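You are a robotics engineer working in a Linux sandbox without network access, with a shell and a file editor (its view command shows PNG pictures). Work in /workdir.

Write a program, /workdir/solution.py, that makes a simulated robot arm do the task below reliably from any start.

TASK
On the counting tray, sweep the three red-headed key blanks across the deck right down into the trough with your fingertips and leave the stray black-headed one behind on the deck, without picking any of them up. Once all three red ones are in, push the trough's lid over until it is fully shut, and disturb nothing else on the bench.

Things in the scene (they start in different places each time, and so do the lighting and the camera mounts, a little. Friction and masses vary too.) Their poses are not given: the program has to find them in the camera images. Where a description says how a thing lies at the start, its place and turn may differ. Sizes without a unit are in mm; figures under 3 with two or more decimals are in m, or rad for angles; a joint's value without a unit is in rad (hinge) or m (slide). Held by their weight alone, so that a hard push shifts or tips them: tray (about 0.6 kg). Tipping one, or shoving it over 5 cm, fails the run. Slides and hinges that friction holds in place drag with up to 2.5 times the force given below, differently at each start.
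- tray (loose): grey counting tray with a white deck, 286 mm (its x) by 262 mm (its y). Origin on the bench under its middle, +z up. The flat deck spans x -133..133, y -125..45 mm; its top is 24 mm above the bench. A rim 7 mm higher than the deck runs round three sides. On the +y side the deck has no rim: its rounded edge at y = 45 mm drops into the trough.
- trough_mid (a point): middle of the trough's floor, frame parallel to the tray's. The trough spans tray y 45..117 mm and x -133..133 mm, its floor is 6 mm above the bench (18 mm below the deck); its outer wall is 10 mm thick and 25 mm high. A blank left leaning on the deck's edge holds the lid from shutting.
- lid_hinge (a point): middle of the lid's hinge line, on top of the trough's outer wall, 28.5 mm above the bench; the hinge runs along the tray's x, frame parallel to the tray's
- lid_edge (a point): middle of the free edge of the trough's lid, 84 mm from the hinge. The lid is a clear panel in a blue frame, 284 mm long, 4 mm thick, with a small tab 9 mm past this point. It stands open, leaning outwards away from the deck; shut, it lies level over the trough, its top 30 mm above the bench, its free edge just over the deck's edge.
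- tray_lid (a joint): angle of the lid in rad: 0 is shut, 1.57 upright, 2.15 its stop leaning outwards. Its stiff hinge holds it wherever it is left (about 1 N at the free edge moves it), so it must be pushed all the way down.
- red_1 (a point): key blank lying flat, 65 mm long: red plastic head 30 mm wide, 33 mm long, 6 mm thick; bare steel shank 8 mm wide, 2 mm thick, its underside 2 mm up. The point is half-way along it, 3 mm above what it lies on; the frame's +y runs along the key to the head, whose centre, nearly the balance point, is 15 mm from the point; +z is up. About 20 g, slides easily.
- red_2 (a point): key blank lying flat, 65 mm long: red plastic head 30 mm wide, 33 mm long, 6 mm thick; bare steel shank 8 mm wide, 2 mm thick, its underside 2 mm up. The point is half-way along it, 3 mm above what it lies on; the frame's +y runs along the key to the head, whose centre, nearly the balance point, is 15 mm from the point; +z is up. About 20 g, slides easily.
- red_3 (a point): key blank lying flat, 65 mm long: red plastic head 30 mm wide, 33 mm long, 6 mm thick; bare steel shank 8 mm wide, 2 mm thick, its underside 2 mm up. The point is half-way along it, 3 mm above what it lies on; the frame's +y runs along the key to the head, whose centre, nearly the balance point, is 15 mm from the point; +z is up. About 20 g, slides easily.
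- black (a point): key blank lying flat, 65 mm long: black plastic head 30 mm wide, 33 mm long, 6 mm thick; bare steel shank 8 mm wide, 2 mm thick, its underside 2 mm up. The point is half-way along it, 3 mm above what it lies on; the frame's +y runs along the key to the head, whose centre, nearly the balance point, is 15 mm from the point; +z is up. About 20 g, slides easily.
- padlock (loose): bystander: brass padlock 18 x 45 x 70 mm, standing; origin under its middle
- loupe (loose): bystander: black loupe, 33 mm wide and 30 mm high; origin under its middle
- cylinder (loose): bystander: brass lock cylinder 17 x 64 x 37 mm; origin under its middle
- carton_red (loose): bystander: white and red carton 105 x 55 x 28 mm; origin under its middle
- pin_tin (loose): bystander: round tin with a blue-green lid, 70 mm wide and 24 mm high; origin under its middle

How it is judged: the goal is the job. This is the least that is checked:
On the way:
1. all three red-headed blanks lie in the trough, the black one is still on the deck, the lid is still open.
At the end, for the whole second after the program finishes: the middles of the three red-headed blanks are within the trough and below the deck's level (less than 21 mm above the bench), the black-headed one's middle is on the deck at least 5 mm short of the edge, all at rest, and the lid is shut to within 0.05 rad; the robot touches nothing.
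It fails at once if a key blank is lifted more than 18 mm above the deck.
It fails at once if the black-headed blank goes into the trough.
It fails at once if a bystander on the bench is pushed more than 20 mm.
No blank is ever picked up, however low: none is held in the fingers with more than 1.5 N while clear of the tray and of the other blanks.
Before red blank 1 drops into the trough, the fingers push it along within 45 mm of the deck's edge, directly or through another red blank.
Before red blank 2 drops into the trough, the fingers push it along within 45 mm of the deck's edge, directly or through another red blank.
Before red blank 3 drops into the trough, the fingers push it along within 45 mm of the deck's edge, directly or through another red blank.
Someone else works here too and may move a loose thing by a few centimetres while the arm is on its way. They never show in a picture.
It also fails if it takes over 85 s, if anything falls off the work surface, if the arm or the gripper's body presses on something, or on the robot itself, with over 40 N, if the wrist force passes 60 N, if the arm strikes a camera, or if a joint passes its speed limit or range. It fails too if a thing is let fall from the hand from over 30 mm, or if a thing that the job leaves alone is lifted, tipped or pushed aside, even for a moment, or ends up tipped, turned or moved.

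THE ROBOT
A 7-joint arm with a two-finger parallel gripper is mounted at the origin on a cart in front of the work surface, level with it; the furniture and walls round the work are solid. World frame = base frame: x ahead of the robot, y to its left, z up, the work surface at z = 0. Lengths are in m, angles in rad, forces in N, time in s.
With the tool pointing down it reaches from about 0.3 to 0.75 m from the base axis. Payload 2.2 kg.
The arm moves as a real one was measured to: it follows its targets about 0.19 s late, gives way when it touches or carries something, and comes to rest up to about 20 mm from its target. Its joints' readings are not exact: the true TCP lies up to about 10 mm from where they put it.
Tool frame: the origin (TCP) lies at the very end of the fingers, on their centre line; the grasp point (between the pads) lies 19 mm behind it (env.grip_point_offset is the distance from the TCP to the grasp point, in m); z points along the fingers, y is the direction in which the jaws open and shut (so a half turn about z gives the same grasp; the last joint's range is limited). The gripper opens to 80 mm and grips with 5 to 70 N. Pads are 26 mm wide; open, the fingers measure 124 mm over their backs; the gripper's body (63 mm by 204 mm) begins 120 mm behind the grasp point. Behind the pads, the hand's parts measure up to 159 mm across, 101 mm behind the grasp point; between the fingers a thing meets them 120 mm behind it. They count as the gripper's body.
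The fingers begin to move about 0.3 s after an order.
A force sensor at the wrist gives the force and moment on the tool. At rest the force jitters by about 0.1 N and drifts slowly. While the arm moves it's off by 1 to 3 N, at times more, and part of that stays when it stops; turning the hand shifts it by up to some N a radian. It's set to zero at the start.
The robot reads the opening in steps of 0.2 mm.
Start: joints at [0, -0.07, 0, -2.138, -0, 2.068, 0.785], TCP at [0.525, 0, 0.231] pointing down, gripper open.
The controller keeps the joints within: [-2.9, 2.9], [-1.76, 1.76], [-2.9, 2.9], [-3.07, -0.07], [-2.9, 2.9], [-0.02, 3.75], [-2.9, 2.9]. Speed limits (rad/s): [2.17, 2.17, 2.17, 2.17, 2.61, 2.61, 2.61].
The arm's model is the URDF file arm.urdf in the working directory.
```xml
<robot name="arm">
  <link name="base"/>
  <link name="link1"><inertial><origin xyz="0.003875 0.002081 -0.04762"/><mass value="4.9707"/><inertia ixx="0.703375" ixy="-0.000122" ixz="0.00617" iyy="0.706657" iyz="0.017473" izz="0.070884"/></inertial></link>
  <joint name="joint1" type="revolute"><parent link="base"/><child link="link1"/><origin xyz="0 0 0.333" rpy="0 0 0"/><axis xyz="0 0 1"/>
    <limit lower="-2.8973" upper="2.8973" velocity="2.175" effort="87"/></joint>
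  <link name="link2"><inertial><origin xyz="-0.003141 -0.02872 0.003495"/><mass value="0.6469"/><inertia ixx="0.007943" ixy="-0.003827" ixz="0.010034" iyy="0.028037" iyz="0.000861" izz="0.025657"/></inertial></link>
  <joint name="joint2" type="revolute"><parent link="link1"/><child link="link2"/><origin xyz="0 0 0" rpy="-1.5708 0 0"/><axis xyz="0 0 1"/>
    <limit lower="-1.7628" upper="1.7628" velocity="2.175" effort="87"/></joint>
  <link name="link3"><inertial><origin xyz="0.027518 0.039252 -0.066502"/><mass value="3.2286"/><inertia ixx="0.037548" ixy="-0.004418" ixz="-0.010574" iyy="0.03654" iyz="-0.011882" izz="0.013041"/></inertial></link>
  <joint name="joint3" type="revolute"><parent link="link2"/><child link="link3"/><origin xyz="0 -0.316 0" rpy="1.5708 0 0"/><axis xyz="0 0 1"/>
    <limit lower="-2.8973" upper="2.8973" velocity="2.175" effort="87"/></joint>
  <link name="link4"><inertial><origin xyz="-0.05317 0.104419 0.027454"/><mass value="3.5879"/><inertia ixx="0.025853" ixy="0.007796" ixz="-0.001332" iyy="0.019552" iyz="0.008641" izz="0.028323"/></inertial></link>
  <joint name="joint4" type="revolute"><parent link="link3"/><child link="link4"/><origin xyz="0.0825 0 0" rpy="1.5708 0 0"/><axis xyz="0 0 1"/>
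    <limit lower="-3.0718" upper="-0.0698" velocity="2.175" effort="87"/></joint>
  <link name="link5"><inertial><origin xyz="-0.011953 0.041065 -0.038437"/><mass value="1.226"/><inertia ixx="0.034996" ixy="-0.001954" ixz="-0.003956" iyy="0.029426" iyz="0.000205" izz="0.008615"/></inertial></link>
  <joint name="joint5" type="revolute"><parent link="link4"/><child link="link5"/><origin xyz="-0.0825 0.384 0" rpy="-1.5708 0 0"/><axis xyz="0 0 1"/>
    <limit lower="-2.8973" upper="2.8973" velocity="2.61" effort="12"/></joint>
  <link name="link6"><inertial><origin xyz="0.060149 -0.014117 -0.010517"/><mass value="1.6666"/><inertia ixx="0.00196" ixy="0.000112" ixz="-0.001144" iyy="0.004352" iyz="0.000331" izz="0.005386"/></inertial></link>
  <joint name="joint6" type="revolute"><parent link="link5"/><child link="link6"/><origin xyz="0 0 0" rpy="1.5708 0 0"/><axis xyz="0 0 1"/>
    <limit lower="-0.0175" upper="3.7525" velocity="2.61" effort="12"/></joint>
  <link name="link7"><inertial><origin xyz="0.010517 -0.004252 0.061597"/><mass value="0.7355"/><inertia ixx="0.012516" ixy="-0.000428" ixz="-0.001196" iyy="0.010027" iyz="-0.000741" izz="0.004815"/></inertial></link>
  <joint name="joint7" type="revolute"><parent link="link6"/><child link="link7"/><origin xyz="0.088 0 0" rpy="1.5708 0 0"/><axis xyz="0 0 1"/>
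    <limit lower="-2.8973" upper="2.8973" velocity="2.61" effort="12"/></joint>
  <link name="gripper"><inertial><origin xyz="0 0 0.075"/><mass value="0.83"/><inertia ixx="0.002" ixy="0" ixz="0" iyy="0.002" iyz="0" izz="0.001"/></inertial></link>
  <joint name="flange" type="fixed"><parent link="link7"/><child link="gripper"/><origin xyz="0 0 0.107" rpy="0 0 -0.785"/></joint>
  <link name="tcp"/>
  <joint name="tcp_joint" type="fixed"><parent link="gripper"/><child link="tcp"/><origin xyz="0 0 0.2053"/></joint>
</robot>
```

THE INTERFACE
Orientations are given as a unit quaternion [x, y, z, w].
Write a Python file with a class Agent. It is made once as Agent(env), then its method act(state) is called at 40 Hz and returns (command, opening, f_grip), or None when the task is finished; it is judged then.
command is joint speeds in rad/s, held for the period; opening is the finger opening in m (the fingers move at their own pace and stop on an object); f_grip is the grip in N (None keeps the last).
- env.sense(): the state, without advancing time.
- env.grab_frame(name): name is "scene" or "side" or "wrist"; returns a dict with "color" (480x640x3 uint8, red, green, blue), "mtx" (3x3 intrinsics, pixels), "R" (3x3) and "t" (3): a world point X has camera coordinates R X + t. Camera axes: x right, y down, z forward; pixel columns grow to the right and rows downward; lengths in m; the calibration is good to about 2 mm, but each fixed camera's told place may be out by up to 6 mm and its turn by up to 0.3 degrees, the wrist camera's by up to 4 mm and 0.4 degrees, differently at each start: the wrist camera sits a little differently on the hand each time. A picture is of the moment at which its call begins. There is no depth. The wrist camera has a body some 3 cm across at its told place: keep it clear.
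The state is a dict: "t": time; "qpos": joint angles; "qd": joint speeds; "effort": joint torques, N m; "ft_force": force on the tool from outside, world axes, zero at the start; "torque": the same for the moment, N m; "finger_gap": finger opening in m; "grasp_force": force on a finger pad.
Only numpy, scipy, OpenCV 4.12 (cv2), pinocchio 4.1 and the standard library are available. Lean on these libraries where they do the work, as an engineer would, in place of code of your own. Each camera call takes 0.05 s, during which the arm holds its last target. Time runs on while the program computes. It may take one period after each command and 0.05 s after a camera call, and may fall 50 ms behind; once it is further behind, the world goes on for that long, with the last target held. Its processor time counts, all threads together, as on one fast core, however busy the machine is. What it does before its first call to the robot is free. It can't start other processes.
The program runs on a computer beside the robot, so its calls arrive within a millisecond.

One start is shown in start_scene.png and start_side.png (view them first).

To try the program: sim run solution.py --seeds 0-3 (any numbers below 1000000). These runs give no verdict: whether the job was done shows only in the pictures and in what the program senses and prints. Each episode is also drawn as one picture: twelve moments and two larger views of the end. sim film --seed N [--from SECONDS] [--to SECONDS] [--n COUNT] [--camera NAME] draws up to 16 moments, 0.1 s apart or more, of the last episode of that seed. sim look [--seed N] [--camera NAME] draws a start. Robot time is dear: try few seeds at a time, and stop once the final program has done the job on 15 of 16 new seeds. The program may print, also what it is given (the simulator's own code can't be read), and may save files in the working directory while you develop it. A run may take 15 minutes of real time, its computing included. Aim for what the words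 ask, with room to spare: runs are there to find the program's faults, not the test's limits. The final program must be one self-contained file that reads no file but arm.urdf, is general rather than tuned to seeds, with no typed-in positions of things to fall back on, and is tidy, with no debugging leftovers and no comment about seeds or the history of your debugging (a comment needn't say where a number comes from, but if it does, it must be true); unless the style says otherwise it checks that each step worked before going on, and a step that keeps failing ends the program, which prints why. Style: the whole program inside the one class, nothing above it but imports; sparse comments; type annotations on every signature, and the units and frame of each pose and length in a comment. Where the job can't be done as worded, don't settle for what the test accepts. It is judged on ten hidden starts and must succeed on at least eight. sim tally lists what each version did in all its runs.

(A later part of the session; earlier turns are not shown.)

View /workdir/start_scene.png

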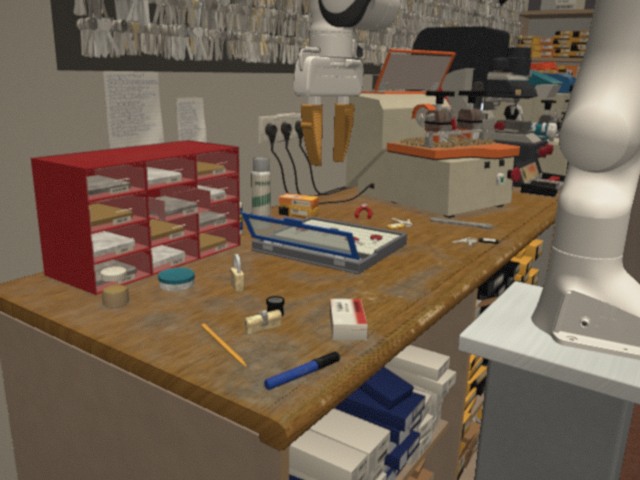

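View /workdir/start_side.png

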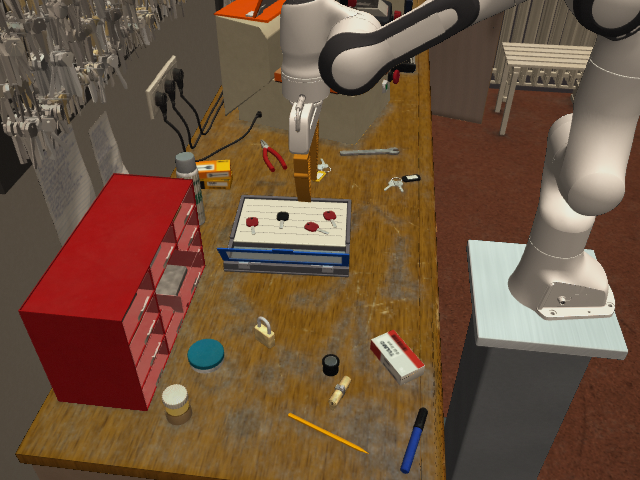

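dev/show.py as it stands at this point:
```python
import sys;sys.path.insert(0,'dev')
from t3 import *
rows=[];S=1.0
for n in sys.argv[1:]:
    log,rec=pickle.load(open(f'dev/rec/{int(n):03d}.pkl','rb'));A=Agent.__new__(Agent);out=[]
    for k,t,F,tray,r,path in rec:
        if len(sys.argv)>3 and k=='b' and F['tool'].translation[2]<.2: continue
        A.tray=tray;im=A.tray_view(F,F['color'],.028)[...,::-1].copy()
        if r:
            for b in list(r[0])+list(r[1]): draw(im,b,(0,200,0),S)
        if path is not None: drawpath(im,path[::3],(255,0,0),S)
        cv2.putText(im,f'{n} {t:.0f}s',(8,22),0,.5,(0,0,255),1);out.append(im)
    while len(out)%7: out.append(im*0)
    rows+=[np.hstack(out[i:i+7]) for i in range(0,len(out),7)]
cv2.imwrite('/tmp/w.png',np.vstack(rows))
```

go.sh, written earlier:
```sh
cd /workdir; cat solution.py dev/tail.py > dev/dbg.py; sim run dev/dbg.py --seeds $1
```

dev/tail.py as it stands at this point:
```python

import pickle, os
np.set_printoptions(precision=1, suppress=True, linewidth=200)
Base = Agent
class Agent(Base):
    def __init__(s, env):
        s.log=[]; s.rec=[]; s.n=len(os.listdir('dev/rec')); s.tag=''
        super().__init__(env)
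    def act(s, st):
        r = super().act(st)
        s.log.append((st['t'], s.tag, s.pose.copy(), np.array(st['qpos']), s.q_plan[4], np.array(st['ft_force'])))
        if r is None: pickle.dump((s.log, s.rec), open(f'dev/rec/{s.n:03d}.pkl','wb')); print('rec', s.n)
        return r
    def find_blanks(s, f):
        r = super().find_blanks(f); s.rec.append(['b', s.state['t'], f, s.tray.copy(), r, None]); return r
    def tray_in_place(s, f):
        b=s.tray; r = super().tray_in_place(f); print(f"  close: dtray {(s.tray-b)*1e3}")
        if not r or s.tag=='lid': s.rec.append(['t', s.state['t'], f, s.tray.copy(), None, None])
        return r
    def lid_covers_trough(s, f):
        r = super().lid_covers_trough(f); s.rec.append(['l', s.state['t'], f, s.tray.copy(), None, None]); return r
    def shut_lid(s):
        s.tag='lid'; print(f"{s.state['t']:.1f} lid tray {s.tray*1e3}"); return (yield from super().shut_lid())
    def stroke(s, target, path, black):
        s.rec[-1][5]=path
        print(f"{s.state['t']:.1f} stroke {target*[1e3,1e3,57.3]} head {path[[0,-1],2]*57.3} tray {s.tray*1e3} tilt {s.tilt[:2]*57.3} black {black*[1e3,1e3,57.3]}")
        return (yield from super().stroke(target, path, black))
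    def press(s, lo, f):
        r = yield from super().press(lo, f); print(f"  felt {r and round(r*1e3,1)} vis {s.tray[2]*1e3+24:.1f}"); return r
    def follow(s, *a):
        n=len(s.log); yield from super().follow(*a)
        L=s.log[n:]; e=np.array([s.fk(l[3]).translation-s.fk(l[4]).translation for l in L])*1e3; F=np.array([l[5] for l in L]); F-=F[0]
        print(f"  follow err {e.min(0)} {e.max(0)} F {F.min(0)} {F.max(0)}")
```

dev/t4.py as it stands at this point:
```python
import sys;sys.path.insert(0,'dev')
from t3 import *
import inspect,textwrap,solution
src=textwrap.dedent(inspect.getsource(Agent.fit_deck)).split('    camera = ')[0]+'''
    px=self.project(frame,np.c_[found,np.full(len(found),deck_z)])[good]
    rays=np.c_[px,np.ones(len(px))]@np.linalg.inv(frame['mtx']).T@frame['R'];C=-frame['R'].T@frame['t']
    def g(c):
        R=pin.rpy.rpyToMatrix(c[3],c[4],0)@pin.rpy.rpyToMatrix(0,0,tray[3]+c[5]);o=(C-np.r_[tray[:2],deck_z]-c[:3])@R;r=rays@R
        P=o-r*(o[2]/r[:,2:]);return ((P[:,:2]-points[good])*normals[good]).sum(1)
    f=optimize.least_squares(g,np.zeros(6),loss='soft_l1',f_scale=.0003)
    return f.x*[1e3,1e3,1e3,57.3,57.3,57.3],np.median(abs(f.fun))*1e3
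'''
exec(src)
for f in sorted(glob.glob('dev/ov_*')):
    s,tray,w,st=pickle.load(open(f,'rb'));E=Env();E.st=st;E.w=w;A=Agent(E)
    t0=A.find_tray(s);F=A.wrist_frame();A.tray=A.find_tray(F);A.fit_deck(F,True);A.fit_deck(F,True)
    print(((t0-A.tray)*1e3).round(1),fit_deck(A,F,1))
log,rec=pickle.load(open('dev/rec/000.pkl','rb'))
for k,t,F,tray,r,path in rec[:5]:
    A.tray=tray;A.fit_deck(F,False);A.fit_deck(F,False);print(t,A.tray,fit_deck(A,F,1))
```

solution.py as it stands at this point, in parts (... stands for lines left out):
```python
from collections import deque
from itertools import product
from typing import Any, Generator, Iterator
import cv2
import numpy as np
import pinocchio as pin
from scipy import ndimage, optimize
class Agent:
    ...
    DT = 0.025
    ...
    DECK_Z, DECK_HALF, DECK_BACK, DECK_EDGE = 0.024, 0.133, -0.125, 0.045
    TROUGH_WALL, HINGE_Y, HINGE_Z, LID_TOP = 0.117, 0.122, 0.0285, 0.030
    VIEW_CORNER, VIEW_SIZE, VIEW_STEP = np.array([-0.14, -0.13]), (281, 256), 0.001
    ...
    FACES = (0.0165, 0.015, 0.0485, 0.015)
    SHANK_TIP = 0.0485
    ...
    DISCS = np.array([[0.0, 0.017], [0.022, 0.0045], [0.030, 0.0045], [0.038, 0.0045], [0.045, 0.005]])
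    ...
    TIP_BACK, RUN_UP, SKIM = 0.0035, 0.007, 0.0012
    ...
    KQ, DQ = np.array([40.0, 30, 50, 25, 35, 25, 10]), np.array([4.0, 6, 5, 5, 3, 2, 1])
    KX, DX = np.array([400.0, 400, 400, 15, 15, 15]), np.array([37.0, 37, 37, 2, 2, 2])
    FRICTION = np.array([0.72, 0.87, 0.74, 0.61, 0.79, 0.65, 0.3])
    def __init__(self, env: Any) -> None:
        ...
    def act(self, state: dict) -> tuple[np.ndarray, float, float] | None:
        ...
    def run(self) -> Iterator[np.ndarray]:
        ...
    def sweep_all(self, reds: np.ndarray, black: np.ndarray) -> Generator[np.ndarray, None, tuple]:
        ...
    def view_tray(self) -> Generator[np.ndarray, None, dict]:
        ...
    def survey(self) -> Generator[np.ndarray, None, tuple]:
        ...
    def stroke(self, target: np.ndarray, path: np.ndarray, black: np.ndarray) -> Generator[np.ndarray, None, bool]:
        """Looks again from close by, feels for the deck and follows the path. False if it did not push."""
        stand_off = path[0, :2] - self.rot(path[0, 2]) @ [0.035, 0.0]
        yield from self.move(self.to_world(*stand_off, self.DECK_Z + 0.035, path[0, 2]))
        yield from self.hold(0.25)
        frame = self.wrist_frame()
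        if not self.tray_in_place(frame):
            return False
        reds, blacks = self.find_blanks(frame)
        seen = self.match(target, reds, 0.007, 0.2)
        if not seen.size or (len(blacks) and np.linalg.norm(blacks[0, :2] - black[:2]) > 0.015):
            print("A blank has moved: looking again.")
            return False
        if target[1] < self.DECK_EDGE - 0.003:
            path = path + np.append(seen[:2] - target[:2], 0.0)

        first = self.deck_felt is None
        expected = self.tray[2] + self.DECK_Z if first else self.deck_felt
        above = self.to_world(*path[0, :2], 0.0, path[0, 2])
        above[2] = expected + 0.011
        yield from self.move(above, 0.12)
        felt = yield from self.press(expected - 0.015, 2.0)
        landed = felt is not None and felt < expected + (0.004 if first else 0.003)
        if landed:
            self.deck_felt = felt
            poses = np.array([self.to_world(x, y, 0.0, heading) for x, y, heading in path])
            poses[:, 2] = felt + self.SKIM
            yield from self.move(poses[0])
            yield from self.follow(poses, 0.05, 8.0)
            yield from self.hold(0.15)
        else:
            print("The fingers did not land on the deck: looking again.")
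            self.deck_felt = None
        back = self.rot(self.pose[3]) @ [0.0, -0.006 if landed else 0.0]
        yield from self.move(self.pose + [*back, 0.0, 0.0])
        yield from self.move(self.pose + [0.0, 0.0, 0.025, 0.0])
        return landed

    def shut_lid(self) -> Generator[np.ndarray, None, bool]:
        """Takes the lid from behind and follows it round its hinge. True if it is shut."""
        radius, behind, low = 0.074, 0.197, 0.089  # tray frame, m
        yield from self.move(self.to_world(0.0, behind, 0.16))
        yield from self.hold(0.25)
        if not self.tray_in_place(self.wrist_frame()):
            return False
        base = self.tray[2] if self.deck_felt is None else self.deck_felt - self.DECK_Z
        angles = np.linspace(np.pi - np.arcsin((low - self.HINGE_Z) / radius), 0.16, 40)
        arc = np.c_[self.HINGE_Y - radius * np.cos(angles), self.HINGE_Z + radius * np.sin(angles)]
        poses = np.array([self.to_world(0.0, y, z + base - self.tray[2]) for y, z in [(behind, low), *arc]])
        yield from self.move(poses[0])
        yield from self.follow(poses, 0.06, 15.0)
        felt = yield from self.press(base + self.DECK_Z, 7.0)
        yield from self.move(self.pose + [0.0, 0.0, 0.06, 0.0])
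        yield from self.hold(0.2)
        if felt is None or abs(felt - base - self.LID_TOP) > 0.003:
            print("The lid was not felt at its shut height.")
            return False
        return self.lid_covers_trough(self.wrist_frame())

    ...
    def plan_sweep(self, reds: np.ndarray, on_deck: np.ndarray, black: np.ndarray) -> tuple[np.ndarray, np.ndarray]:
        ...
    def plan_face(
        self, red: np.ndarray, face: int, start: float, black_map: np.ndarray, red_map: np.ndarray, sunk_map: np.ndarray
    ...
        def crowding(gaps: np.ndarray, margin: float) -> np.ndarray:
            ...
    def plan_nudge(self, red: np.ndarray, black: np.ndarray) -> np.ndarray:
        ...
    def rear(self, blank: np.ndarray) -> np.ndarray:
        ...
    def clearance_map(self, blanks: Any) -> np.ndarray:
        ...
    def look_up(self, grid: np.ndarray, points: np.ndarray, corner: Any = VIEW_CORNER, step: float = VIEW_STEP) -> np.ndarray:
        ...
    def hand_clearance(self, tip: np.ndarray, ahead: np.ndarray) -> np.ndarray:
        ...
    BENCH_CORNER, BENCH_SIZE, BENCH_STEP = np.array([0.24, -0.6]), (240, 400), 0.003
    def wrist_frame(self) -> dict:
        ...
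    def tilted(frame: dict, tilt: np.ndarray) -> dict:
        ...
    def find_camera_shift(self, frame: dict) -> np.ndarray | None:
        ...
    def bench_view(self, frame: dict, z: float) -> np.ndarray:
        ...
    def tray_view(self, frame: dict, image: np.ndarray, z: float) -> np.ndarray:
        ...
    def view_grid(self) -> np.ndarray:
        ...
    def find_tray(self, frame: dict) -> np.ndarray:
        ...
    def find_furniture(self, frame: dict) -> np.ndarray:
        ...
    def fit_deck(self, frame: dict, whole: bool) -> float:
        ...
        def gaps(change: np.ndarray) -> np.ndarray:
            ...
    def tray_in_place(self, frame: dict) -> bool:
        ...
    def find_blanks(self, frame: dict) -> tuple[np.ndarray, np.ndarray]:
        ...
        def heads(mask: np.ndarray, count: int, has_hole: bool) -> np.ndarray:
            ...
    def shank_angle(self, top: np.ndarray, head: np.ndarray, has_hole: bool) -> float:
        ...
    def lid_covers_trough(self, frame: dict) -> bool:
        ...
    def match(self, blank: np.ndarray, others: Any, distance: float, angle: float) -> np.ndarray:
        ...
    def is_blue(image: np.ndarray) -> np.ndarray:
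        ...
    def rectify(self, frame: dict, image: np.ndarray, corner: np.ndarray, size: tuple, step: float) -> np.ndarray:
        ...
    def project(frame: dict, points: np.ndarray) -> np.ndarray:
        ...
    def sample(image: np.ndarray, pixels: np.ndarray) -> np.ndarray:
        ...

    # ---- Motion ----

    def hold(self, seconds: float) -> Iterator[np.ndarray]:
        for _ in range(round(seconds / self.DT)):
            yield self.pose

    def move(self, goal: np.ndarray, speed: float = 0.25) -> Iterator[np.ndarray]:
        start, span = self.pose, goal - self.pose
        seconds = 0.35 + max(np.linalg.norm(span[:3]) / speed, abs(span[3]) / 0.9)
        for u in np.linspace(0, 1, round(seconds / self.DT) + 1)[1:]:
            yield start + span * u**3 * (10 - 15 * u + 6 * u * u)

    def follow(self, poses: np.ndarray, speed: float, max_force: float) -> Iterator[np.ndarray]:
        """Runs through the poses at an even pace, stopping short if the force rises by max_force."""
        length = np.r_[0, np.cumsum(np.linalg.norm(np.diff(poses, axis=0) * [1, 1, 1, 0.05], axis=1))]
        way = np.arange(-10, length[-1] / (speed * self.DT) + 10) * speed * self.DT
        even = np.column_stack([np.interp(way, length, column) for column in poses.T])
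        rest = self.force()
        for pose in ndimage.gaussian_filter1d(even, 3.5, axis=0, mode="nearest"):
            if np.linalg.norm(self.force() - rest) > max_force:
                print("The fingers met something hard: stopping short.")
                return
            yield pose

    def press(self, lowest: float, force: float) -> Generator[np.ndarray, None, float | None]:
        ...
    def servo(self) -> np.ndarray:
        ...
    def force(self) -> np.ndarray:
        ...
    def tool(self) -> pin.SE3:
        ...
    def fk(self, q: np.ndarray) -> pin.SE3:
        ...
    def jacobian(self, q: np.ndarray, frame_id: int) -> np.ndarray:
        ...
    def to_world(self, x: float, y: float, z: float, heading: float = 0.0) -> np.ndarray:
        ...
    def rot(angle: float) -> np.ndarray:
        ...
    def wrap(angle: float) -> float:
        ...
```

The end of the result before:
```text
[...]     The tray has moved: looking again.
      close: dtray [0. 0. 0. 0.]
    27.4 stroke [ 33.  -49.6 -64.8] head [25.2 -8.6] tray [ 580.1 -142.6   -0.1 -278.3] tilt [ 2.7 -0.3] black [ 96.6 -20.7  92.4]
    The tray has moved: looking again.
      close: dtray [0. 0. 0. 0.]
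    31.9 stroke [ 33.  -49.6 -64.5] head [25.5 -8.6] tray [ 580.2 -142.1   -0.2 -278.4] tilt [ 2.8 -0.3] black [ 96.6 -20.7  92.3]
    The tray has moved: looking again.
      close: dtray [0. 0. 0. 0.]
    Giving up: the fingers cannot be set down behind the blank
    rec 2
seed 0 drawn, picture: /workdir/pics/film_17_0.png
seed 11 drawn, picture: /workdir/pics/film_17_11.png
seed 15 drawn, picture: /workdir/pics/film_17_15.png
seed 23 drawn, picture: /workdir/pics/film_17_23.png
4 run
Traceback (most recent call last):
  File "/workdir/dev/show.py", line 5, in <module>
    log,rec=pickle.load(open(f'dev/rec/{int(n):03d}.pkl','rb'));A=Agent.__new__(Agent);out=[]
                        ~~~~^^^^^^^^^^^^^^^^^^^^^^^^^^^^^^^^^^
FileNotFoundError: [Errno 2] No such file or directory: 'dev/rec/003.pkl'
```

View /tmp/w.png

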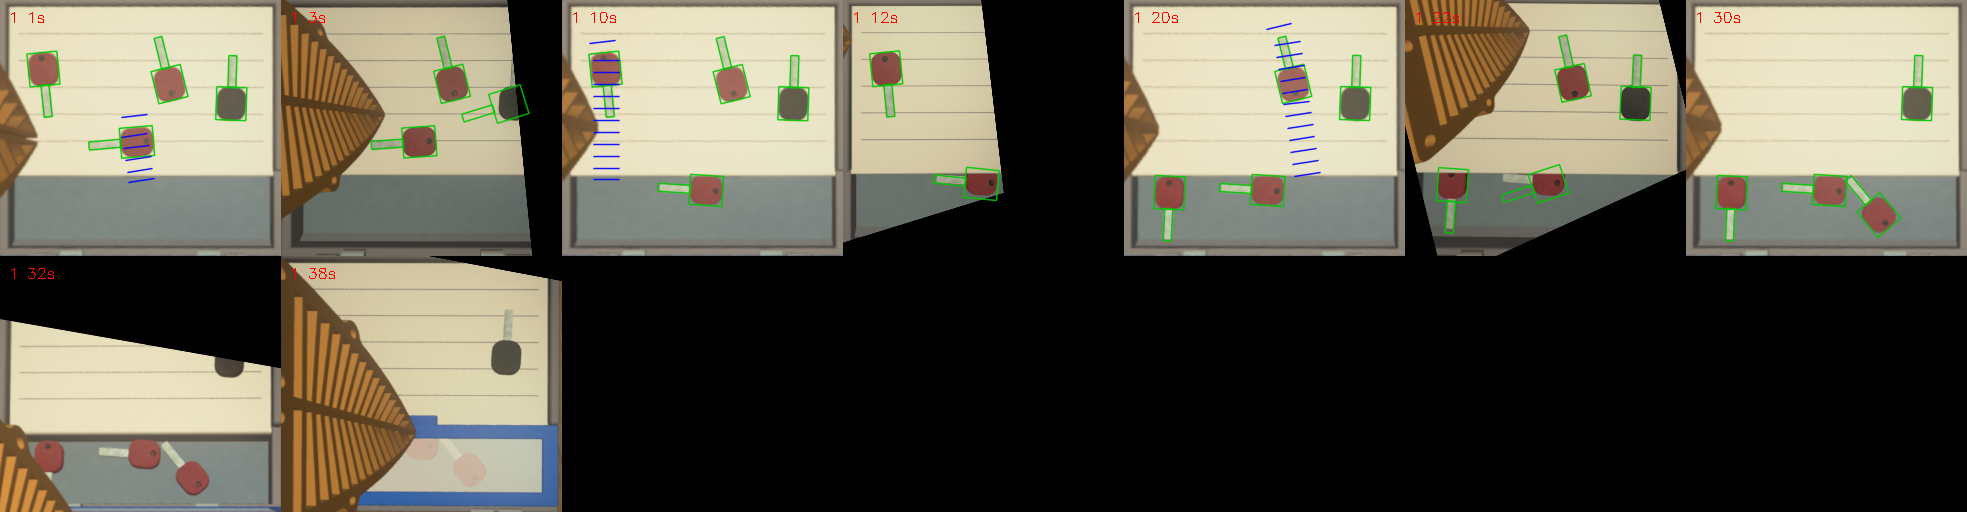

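```bash
cd /workdir; sed -i "s/s.n=len(os.listdir('dev\/rec'))/s.n=int(np.sum(env.grab_frame('side')['t']*[1e4,1e5,1e6]))%9000+1000/" dev/tail.py; python3 dev/show.py 2
```

View /tmp/w.png

View /workdir/pics/part_0_1.png

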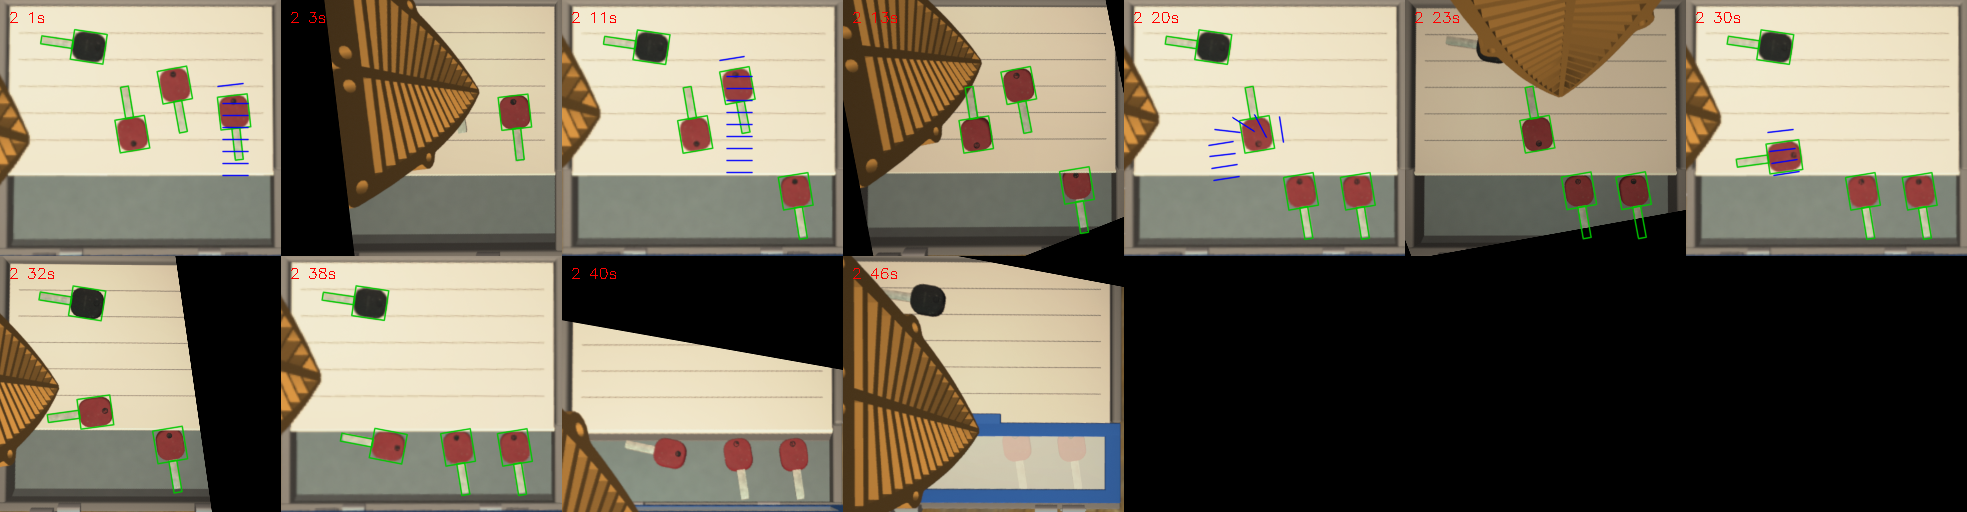

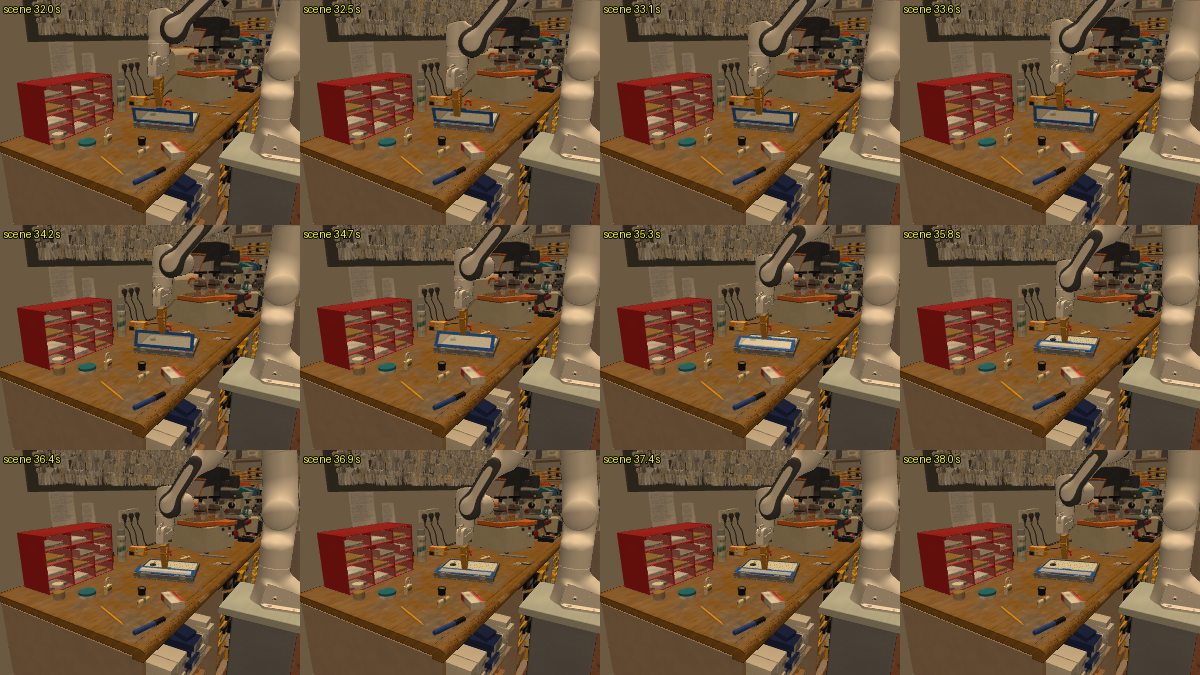

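```bash
cd /workdir; python3 - <<'E'
s=open('solution.py').read()
def rep(a,b):
    global s
    assert s.count(a)==1,a
    s=s.replace(a,b)
rep('''            if np.linalg.norm(self.force() - rest) > max_force:
''','''            turned = abs(pose[3] - poses[0, 3])  # turning the hand shifts the sensor's zero
            if np.linalg.norm(self.force() - rest) > max_force + 6.0 * turned:
''')
rep('''        above[2] = expected + 0.011
''','''        above[2] = expected + (0.016 if first else 0.011)
''')
rep('''(0.004 if first else 0.003)''','''(0.009 if first else 0.003)''')
rep('''            yield from self.move(poses[0])
            yield from self.follow(poses, 0.05, 8.0)
''','''            yield from self.move(poses[0])
            yield from self.settle()
            yield from self.follow(poses, 0.05, 8.0)
''')
rep('''    def move(self''','''    def settle(self) -> Iterator[np.ndarray]:
        """Waits, for 1 s at most, until the TCP is at its intended height."""
        for _ in range(round(1.0 / self.DT)):
            if abs(self.tool().translation[2] - self.pose[2]) < 0.0004:
                return
            yield self.pose

    def move(self''')
open('solution.py','w').write(s)
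E
bash dev/go.sh 11 | tee /tmp/o; python3 dev/show.py $(grep -oP 'rec \K\d+' /tmp/o)
```

View /tmp/w.png

```text
seed 11: ran (64.26 s, 1.18 s of it while the program computed)
  peaks (forces smoothed over 0.04 s; joint_speed as a share of its limit): {'wrist_N': 9.51, 'joint_speed': 0.37}
  printed:
    1.5 stroke [-27.1 -16.2  15.5] head [15.5  8.6] tray [ 576.9 -142.9   -0.4 -275.6] tilt [2.6 0.3] black [ 96.8 -20.8  91.9]
      close: dtray [ 1.   0.9  0.  10.4]
      felt 26.4 vis 23.6
      follow err [-1.5 -0.2 -0.9] [0.5 0.7 1.2] F [-1.2 -1.1 -1.6] [0.5 0.8 0.3]
    12.0 stroke [-81.9 -42.2 110.3] head [20.3  8.6] tray [ 578.6 -143.5    0.2 -276.7] tilt [ 2.5 -0. ] black [ 96.6 -20.6  92. ]
      close: dtray [ 0.4  2.7  0.  12.5]
      felt 26.1 vis 24.2
      follow err [-1.4 -0.5 -0.9] [0.5 1.1 1.1] F [-1.5 -1.2 -1.7] [1.1 0.9 0.6]
    22.8 stroke [ 33.  -49.6 -64.3] head [25.7 -8.6] tray [ 580.  -142.4   -0.2 -277.7] tilt [ 2.7 -0.2] black [ 96.6 -20.8  92.2]
    The tray has moved: looking again.
      close: dtray [0. 0. 0. 0.]
    26.4 stroke [ 33.  -49.6 -64.4] head [25.6 -8.6] tray [ 580.7 -141.9   -0.2 -278.8] tilt [ 2.8 -0.4] black [ 96.6 -20.7  92.3]
    The tray has moved: looking again.
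      close: dtray [0. 0. 0. 0.]
    30.0 stroke [ 32.9 -49.7 -64.5] head [25.5 -8.6] tray [ 580.7 -142.6   -0.2 -278.5] tilt [ 2.7 -0.4] black [ 96.6 -20.8  92.4]
    The tray has moved: looking again.
      close: dtray [0. 0. 0. 0.]
    33.7 stroke [ 33.  -49.7 -64.3] head [25.7 -8.6] tray [ 580.5 -142.6    0.  -278.7] tilt [ 2.7 -0.4] black [ 96.6 -20.7  92.4]
      close: dtray [-5.4 -0.5  0.  13. ]
      felt 27.2 vis 24.0
      follow err [-1.7 -0.8 -0.9] [0.5 0.9 1.1] F [-1.7 -1.5 -1.4] [1.8 1.  0.8]
    45.5 stroke [ 62.1  17.7 115.2] head [25.2  8.6] tray [ 579.5 -142.1   -0.2 -277.2] tilt [ 2.7 -0.2] black [ 96.6 -20.8  92.3]
      close: dtray [-0.4 -3.4  0.   7.9]
      felt 27.4 vis 23.8
      follow err [-1.5 -0.3 -0.9] [0.5 0.8 1. ] F [-1.3 -1.3 -2.2] [1.6 0.8 0.1]
    54.9 lid tray [ 580.8 -141.9   -0.3 -278.7]
      close: dtray [ 8.3 -0.4 -0.   6.2]
      follow err [-0.7 -0.7 -1.9] [1.2 2.1 1.1] F [-1.5 -0.8 -0. ] [0.7 2.7 3. ]
      felt 31.9 vis 23.7
    Done: three red blanks in the trough, the black one on the deck, the lid shut.
    rec 2170
seed 11 drawn, picture: /workdir/pics/film_18_11.png
1 run
```

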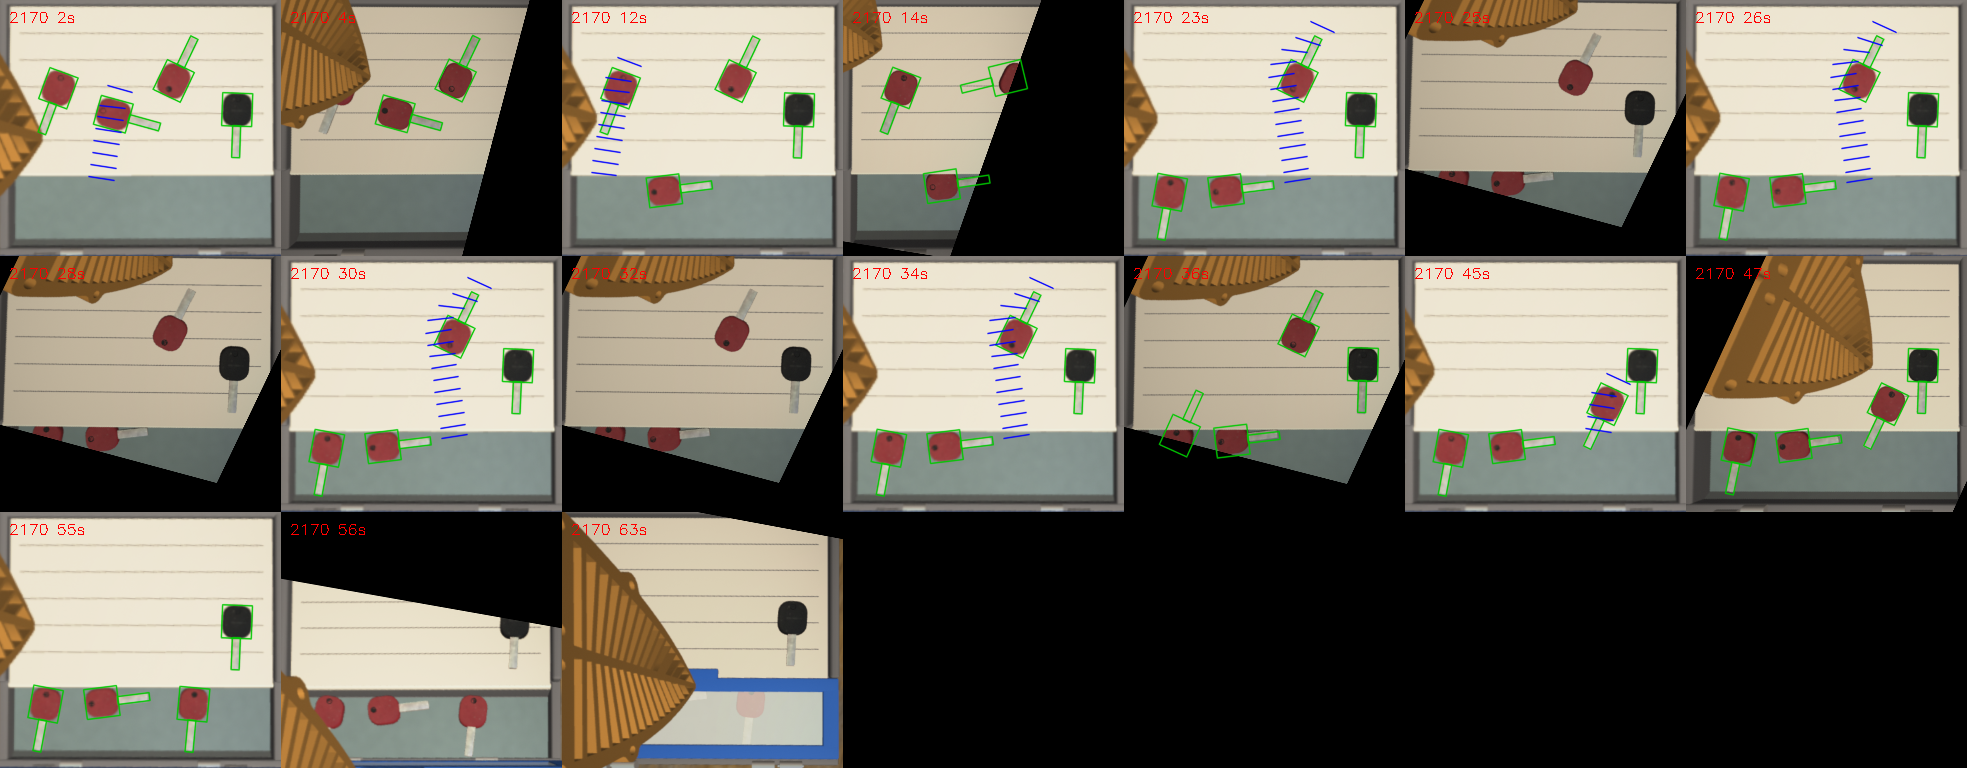

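```bash
cd /workdir; cat > dev/t5.py <<'E'
import sys;sys.path.insert(0,'dev')
exec(open('dev/t4.py').read().split('for f in sorted')[0].replace("'    camera = '","'    sights = '"))
E=Env();E.st={'qpos':np.zeros(7)};A=Agent(E)
for n in ('2170','002'):
  log,rec=pickle.load(open(f'dev/rec/{n}.pkl','rb'))
  for k,t,F,tray,r,path in rec:
    if F['tool'].translation[2]<.2:
      A.tray=tray;A.fit_deck(F,False);print(k,t,A.fit_deck(F,False),fit_deck(A,F,1))
log,rec=pickle.load(open('dev/rec/2170.pkl','rb'))
for l in log:
  if 15<l[0]<21 and round(l[0]*40)%4==0: print(round(l[0],2),(l[2]*1e3).round(1),((A.fk(l[3]).translation)*1e3).round(1),l[5].round(1))
E
python3 dev/t5.py
```

```text
b 3.6083 0.9622641509433962 (array([ 2.3594, -1.5747,  2.1279,  1.6972,  0.2177, -0.0042]), np.float64(0.052716327071655744))
b 13.9083 1.0 (array([ 0.5593, -0.9176,  1.0983,  1.2581,  0.1116, -0.0468]), np.float64(0.04426148911133854))
t 24.65 0.5733333333333334 (array([ 1.7363, -2.7137,  3.6259,  1.3098, -0.2587, -0.1072]), np.float64(0.06260025988665333))
t 28.2583 0.5733333333333334 (array([ 1.5898, -2.8162,  3.8527,  1.4172, -0.3992, -0.186 ]), np.float64(0.05642294307288409))
t 31.9417 0.6 (array([ 1.5447, -2.6539,  3.5753,  1.3095, -0.3629, -0.1609]), np.float64(0.05208341183387394))
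b 35.625 0.7066666666666667 (array([ 1.3168, -2.4391,  3.3357,  1.2867, -0.3559, -0.1563]), np.float64(0.05724064154324915))
b 47.1833 0.9859154929577465 (array([-0.4145, -0.1844,  3.2728,  1.3584, -0.1511,  0.1029]), np.float64(0.06344848820677429))
t 56.4833 0.8 (array([-3.2951, -0.7986, -4.4475,  1.396 , -0.727 ,  0.0295]), np.float64(0.04992321087442242))
l 62.9083 0.7818181818181819 (array([-0.6403, -4.7892, -7.0838,  1.6114, -0.5559,  2.0869]), np.float64(0.05426144218333845))
b 3.4583 0.921875 (array([ 0.049 ,  0.3089,  3.9266,  0.3474,  0.5048, -0.0185]), np.float64(0.01623467412258106))
b 12.5833 0.967741935483871 (array([ 0.4234, -0.3918, -0.4941,  0.7966,  0.3809,  0.0671]), np.float64(0.04006902188331829))
b 22.825 0.9895833333333334 (array([ 1.3288, -0.3748, -0.5896,  0.8513,  0.8431, -0.0317]), np.float64(0.05820383182719713))
b 31.775 0.9166666666666666 (array([-1.2833, -0.4137, -0.4163,  1.2276,  0.2003,  0.2821]), np.float64(0.050199394988986734))
t 39.65 0.7796610169491526 (array([-2.4941, -0.9395, -3.4015,  0.6371, -0.4386,  0.0721]), np.float64(0.05354457377203248))
l 46.025 0.8627450980392157 (array([ 0.6234, -4.6871, -9.0048,  0.8241,  0.2869,  1.7973]), np.float64(0.0456029117624282))
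15.01 [ 490.7 -187.3   34.3   90.6] [ 491.3 -187.6   35.8] [0.  0.1 0.4]
15.11 [ 490.7 -187.3   32.9   90.6] [ 491.2 -187.3   34.9] [0.2 0.1 0.4]
15.21 [ 490.7 -187.3   31.5   90.6] [ 490.9 -187.3   33.5] [-0.4  0.3 -0.1]
15.31 [ 490.7 -187.3   30.1   90.6] [ 491.  -187.3   32. ] [0.1 0.4 0.2]
15.41 [ 490.7 -187.3   28.7   90.6] [ 490.9 -187.3   30.3] [-0.   0.3  0.1]
15.51 [ 490.7 -187.3   27.3   90.6] [ 490.9 -187.3   28.8] [-0.2 -0.1 -0.1]
15.61 [ 490.7 -187.3   25.9   90.6] [ 490.9 -187.3   27.4] [0.3 0.5 0.5]
15.71 [ 490.7 -187.3   24.5   90.6] [ 491.  -187.3   26.1] [-0.9  0.6  4.2]
15.81 [ 490.7 -187.3   24.9   90.6] [ 491.  -187.4   26.1] [-1.2  0.4  4.7]
15.91 [ 490.7 -187.3   26.2   90.6] [ 491.1 -187.3   26.4] [-0.3  0.1  1.2]
16.01 [ 490.7 -187.3   27.2   90.6] [ 491.1 -187.3   26.4] [-0.2  0.1  1.2]
16.11 [ 490.7 -187.3   27.3   90.6] [ 491.1 -187.3   26.4] [-0.2  0.1  1.2]
16.21 [ 490.7 -187.3   27.3   90.6] [ 491.1 -187.3   26.4] [0.  0.1 1.2]
16.31 [ 490.7 -187.3   27.3   90.6] [ 491.1 -187.3   26.4] [-0.   0.1  1.2]
16.41 [ 490.7 -187.3   27.3   90.6] [ 491.1 -187.3   26.4] [0.  0.1 1.3]
16.51 [ 490.7 -187.3   27.3   90.6] [ 491.1 -187.3   26.4] [-0.2 -0.1  1.2]
16.61 [ 490.7 -187.3   27.3   90.6] [ 491.1 -187.3   26.4] [-0.1 -0.2  1.2]
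16.71 [ 490.7 -187.3   27.3   90.6] [ 491.1 -187.3   26.4] [-0.   0.2  1.2]
16.81 [ 490.7 -187.3   27.3   90.6] [ 491.1 -187.3   26.4] [-0.2  0.2  1.2]
16.91 [ 490.7 -187.3   27.3   90.6] [ 491.1 -187.3   26.4] [0.1 0.1 1.1]
17.01 [ 490.7 -187.3   27.3   90.6] [ 491.1 -187.3   26.4] [-0.1  0.1  1.1]
17.11 [ 490.7 -187.2   27.3   90.6] [ 491.1 -187.3   26.4] [-0.2  0.2  0.8]
17.21 [ 490.7 -187.1   27.3   90.6] [ 491.1 -187.3   26.4] [-0.2  0.   0.7]
17.31 [ 490.6 -186.1   27.3   90.5] [ 491.1 -187.3   26.6] [ 0.3 -0.1  0.1]
17.41 [ 490.3 -183.1   27.3   89.2] [ 490.1 -186.5   27.1] [ 0.1 -0.1  0.6]
17.51 [ 489.6 -179.    27.3   77.1] [ 489.1 -183.4   27.9] [ 0.3 -0.2  0.4]
17.61 [ 488.2 -175.6   27.3   35.9] [ 488.4 -178.5   28.3] [ 0.6 -0.   0.9]
17.71 [ 486.4 -172.9   27.3  -28. ] [ 486.9 -174.5   28.1] [ 0.6 -0.4  0.1]
17.81 [ 485.1 -169.5   27.3  -82. ] [ 485.  -172.6   27.9] [ 0.9 -0.2  1.3]
17.91 [ 484.8 -165.2   27.3 -107.6] [ 483.9 -169.8   27.6] [-0.9 -0.2  1.5]
18.01 [ 485.2 -160.3   27.3 -113.6] [ 483.9 -164.8   27.4] [-0.6 -0.8  0. ]
18.11 [ 485.8 -155.3   27.3 -114.1] [ 484.8 -159.7   27.4] [-1.6 -0.3  0.3]
18.21 [ 486.3 -150.4   27.3 -114.1] [ 485.4 -155.2   27.3] [-0.6 -0.1 -0.4]
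18.31 [ 486.9 -145.4   27.3 -114.1] [ 486.  -150.6   27.3] [-0.8 -0.1 -0.4]
18.41 [ 487.5 -140.4   27.3 -114.1] [ 486.6 -145.6   27.3] [-0.5 -0.4 -0.1]
18.51 [ 488.1 -135.5   27.3 -114.1] [ 487.2 -140.4   27.3] [-0.9 -0.  -0.2]
18.61 [ 488.6 -130.5   27.3 -114.1] [ 487.7 -135.4   27.3] [-0.9  0.2  0.2]
18.71 [ 489.2 -125.5   27.3 -114.1] [ 488.3 -130.5   27.3] [-0.2  0.  -0.3]
18.81 [ 489.8 -120.6   27.3 -114.1] [ 488.8 -125.5   27.3] [-0.3 -0.2 -0. ]
18.91 [ 490.3 -115.6   27.3 -114.1] [ 489.4 -120.5   27.3] [0.2 0.3 0.5]
19.01 [ 490.9 -110.6   27.3 -114.1] [ 489.9 -115.5   27.3] [-0.8  0.3  0. ]
19.11 [ 491.5 -105.7   27.3 -114.1] [ 490.5 -110.6   27.3] [-1.4  0.4  0.4]
19.21 [ 492.  -100.7   27.3 -114.1] [ 491.  -105.6   27.3] [-0.   0.9  0.6]
19.31 [ 492.6  -95.7   27.3 -114.1] [ 491.7 -100.6   27.4] [0.3 0.1 0.7]
19.41 [ 493.2  -90.8   27.3 -114.1] [492.3 -95.7  27.4] [-0.9  0.4  0. ]
19.51 [ 493.7  -85.8   27.3 -114.1] [492.9 -90.7  27.4] [-0.9 -0.1 -0.3]
19.61 [ 494.3  -80.8   27.3 -114.1] [493.6 -85.8  27.4] [-0.3 -0.2  0.5]
19.71 [ 494.9  -75.9   27.3 -114.1] [494.2 -80.8  27.3] [-0.6 -0.  -0.1]
19.81 [ 495.4  -71.2   27.3 -114.1] [495.  -75.9  27.2] [ 0.3  0.1 -0.5]
19.91 [ 495.8  -67.9   27.3 -114.1] [495.6 -71.2  27.2] [-0.1 -0.3  0.1]
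20.01 [ 495.9  -66.6   27.3 -114.1] [496.1 -67.7  27.2] [-0.2  0.7  0.1]
20.11 [ 496.   -66.4   27.3 -114.1] [496.2 -66.5  27.1] [-0.2  0.5  0. ]
20.21 [ 496.   -66.4   27.3 -114.1] [496.2 -66.5  27.1] [-0.2  0.2  0.2]
20.31 [ 496.   -66.4   27.3 -114.1] [496.3 -66.5  27.1] [-0.3  0.1 -0.1]
20.41 [ 495.8  -67.7   27.3 -114.1] [496.3 -66.5  27.1] [-0.1 -0.1  0.1]
20.51 [ 495.5  -70.5   27.3 -114.1] [496.3 -67.2  27.2] [-0.4  0.7 -0.1]
20.61 [ 495.3  -72.3   27.3 -114.1] [496.8 -70.1  27.4] [-0.5 -0.5  0.1]
20.71 [ 495.3  -72.4   27.6 -114.1] [496.4 -72.9  27.5] [-0.7 -0.2 -0.2]
20.81 [ 495.3  -72.4   32.5 -114.1] [496.5 -73.1  27.6] [-0.6  0.3 -0.5]
20.91 [ 495.3  -72.4   42.3 -114.1] [497.1 -72.7  31.4] [-0.3 -0.2 -1.4]
```

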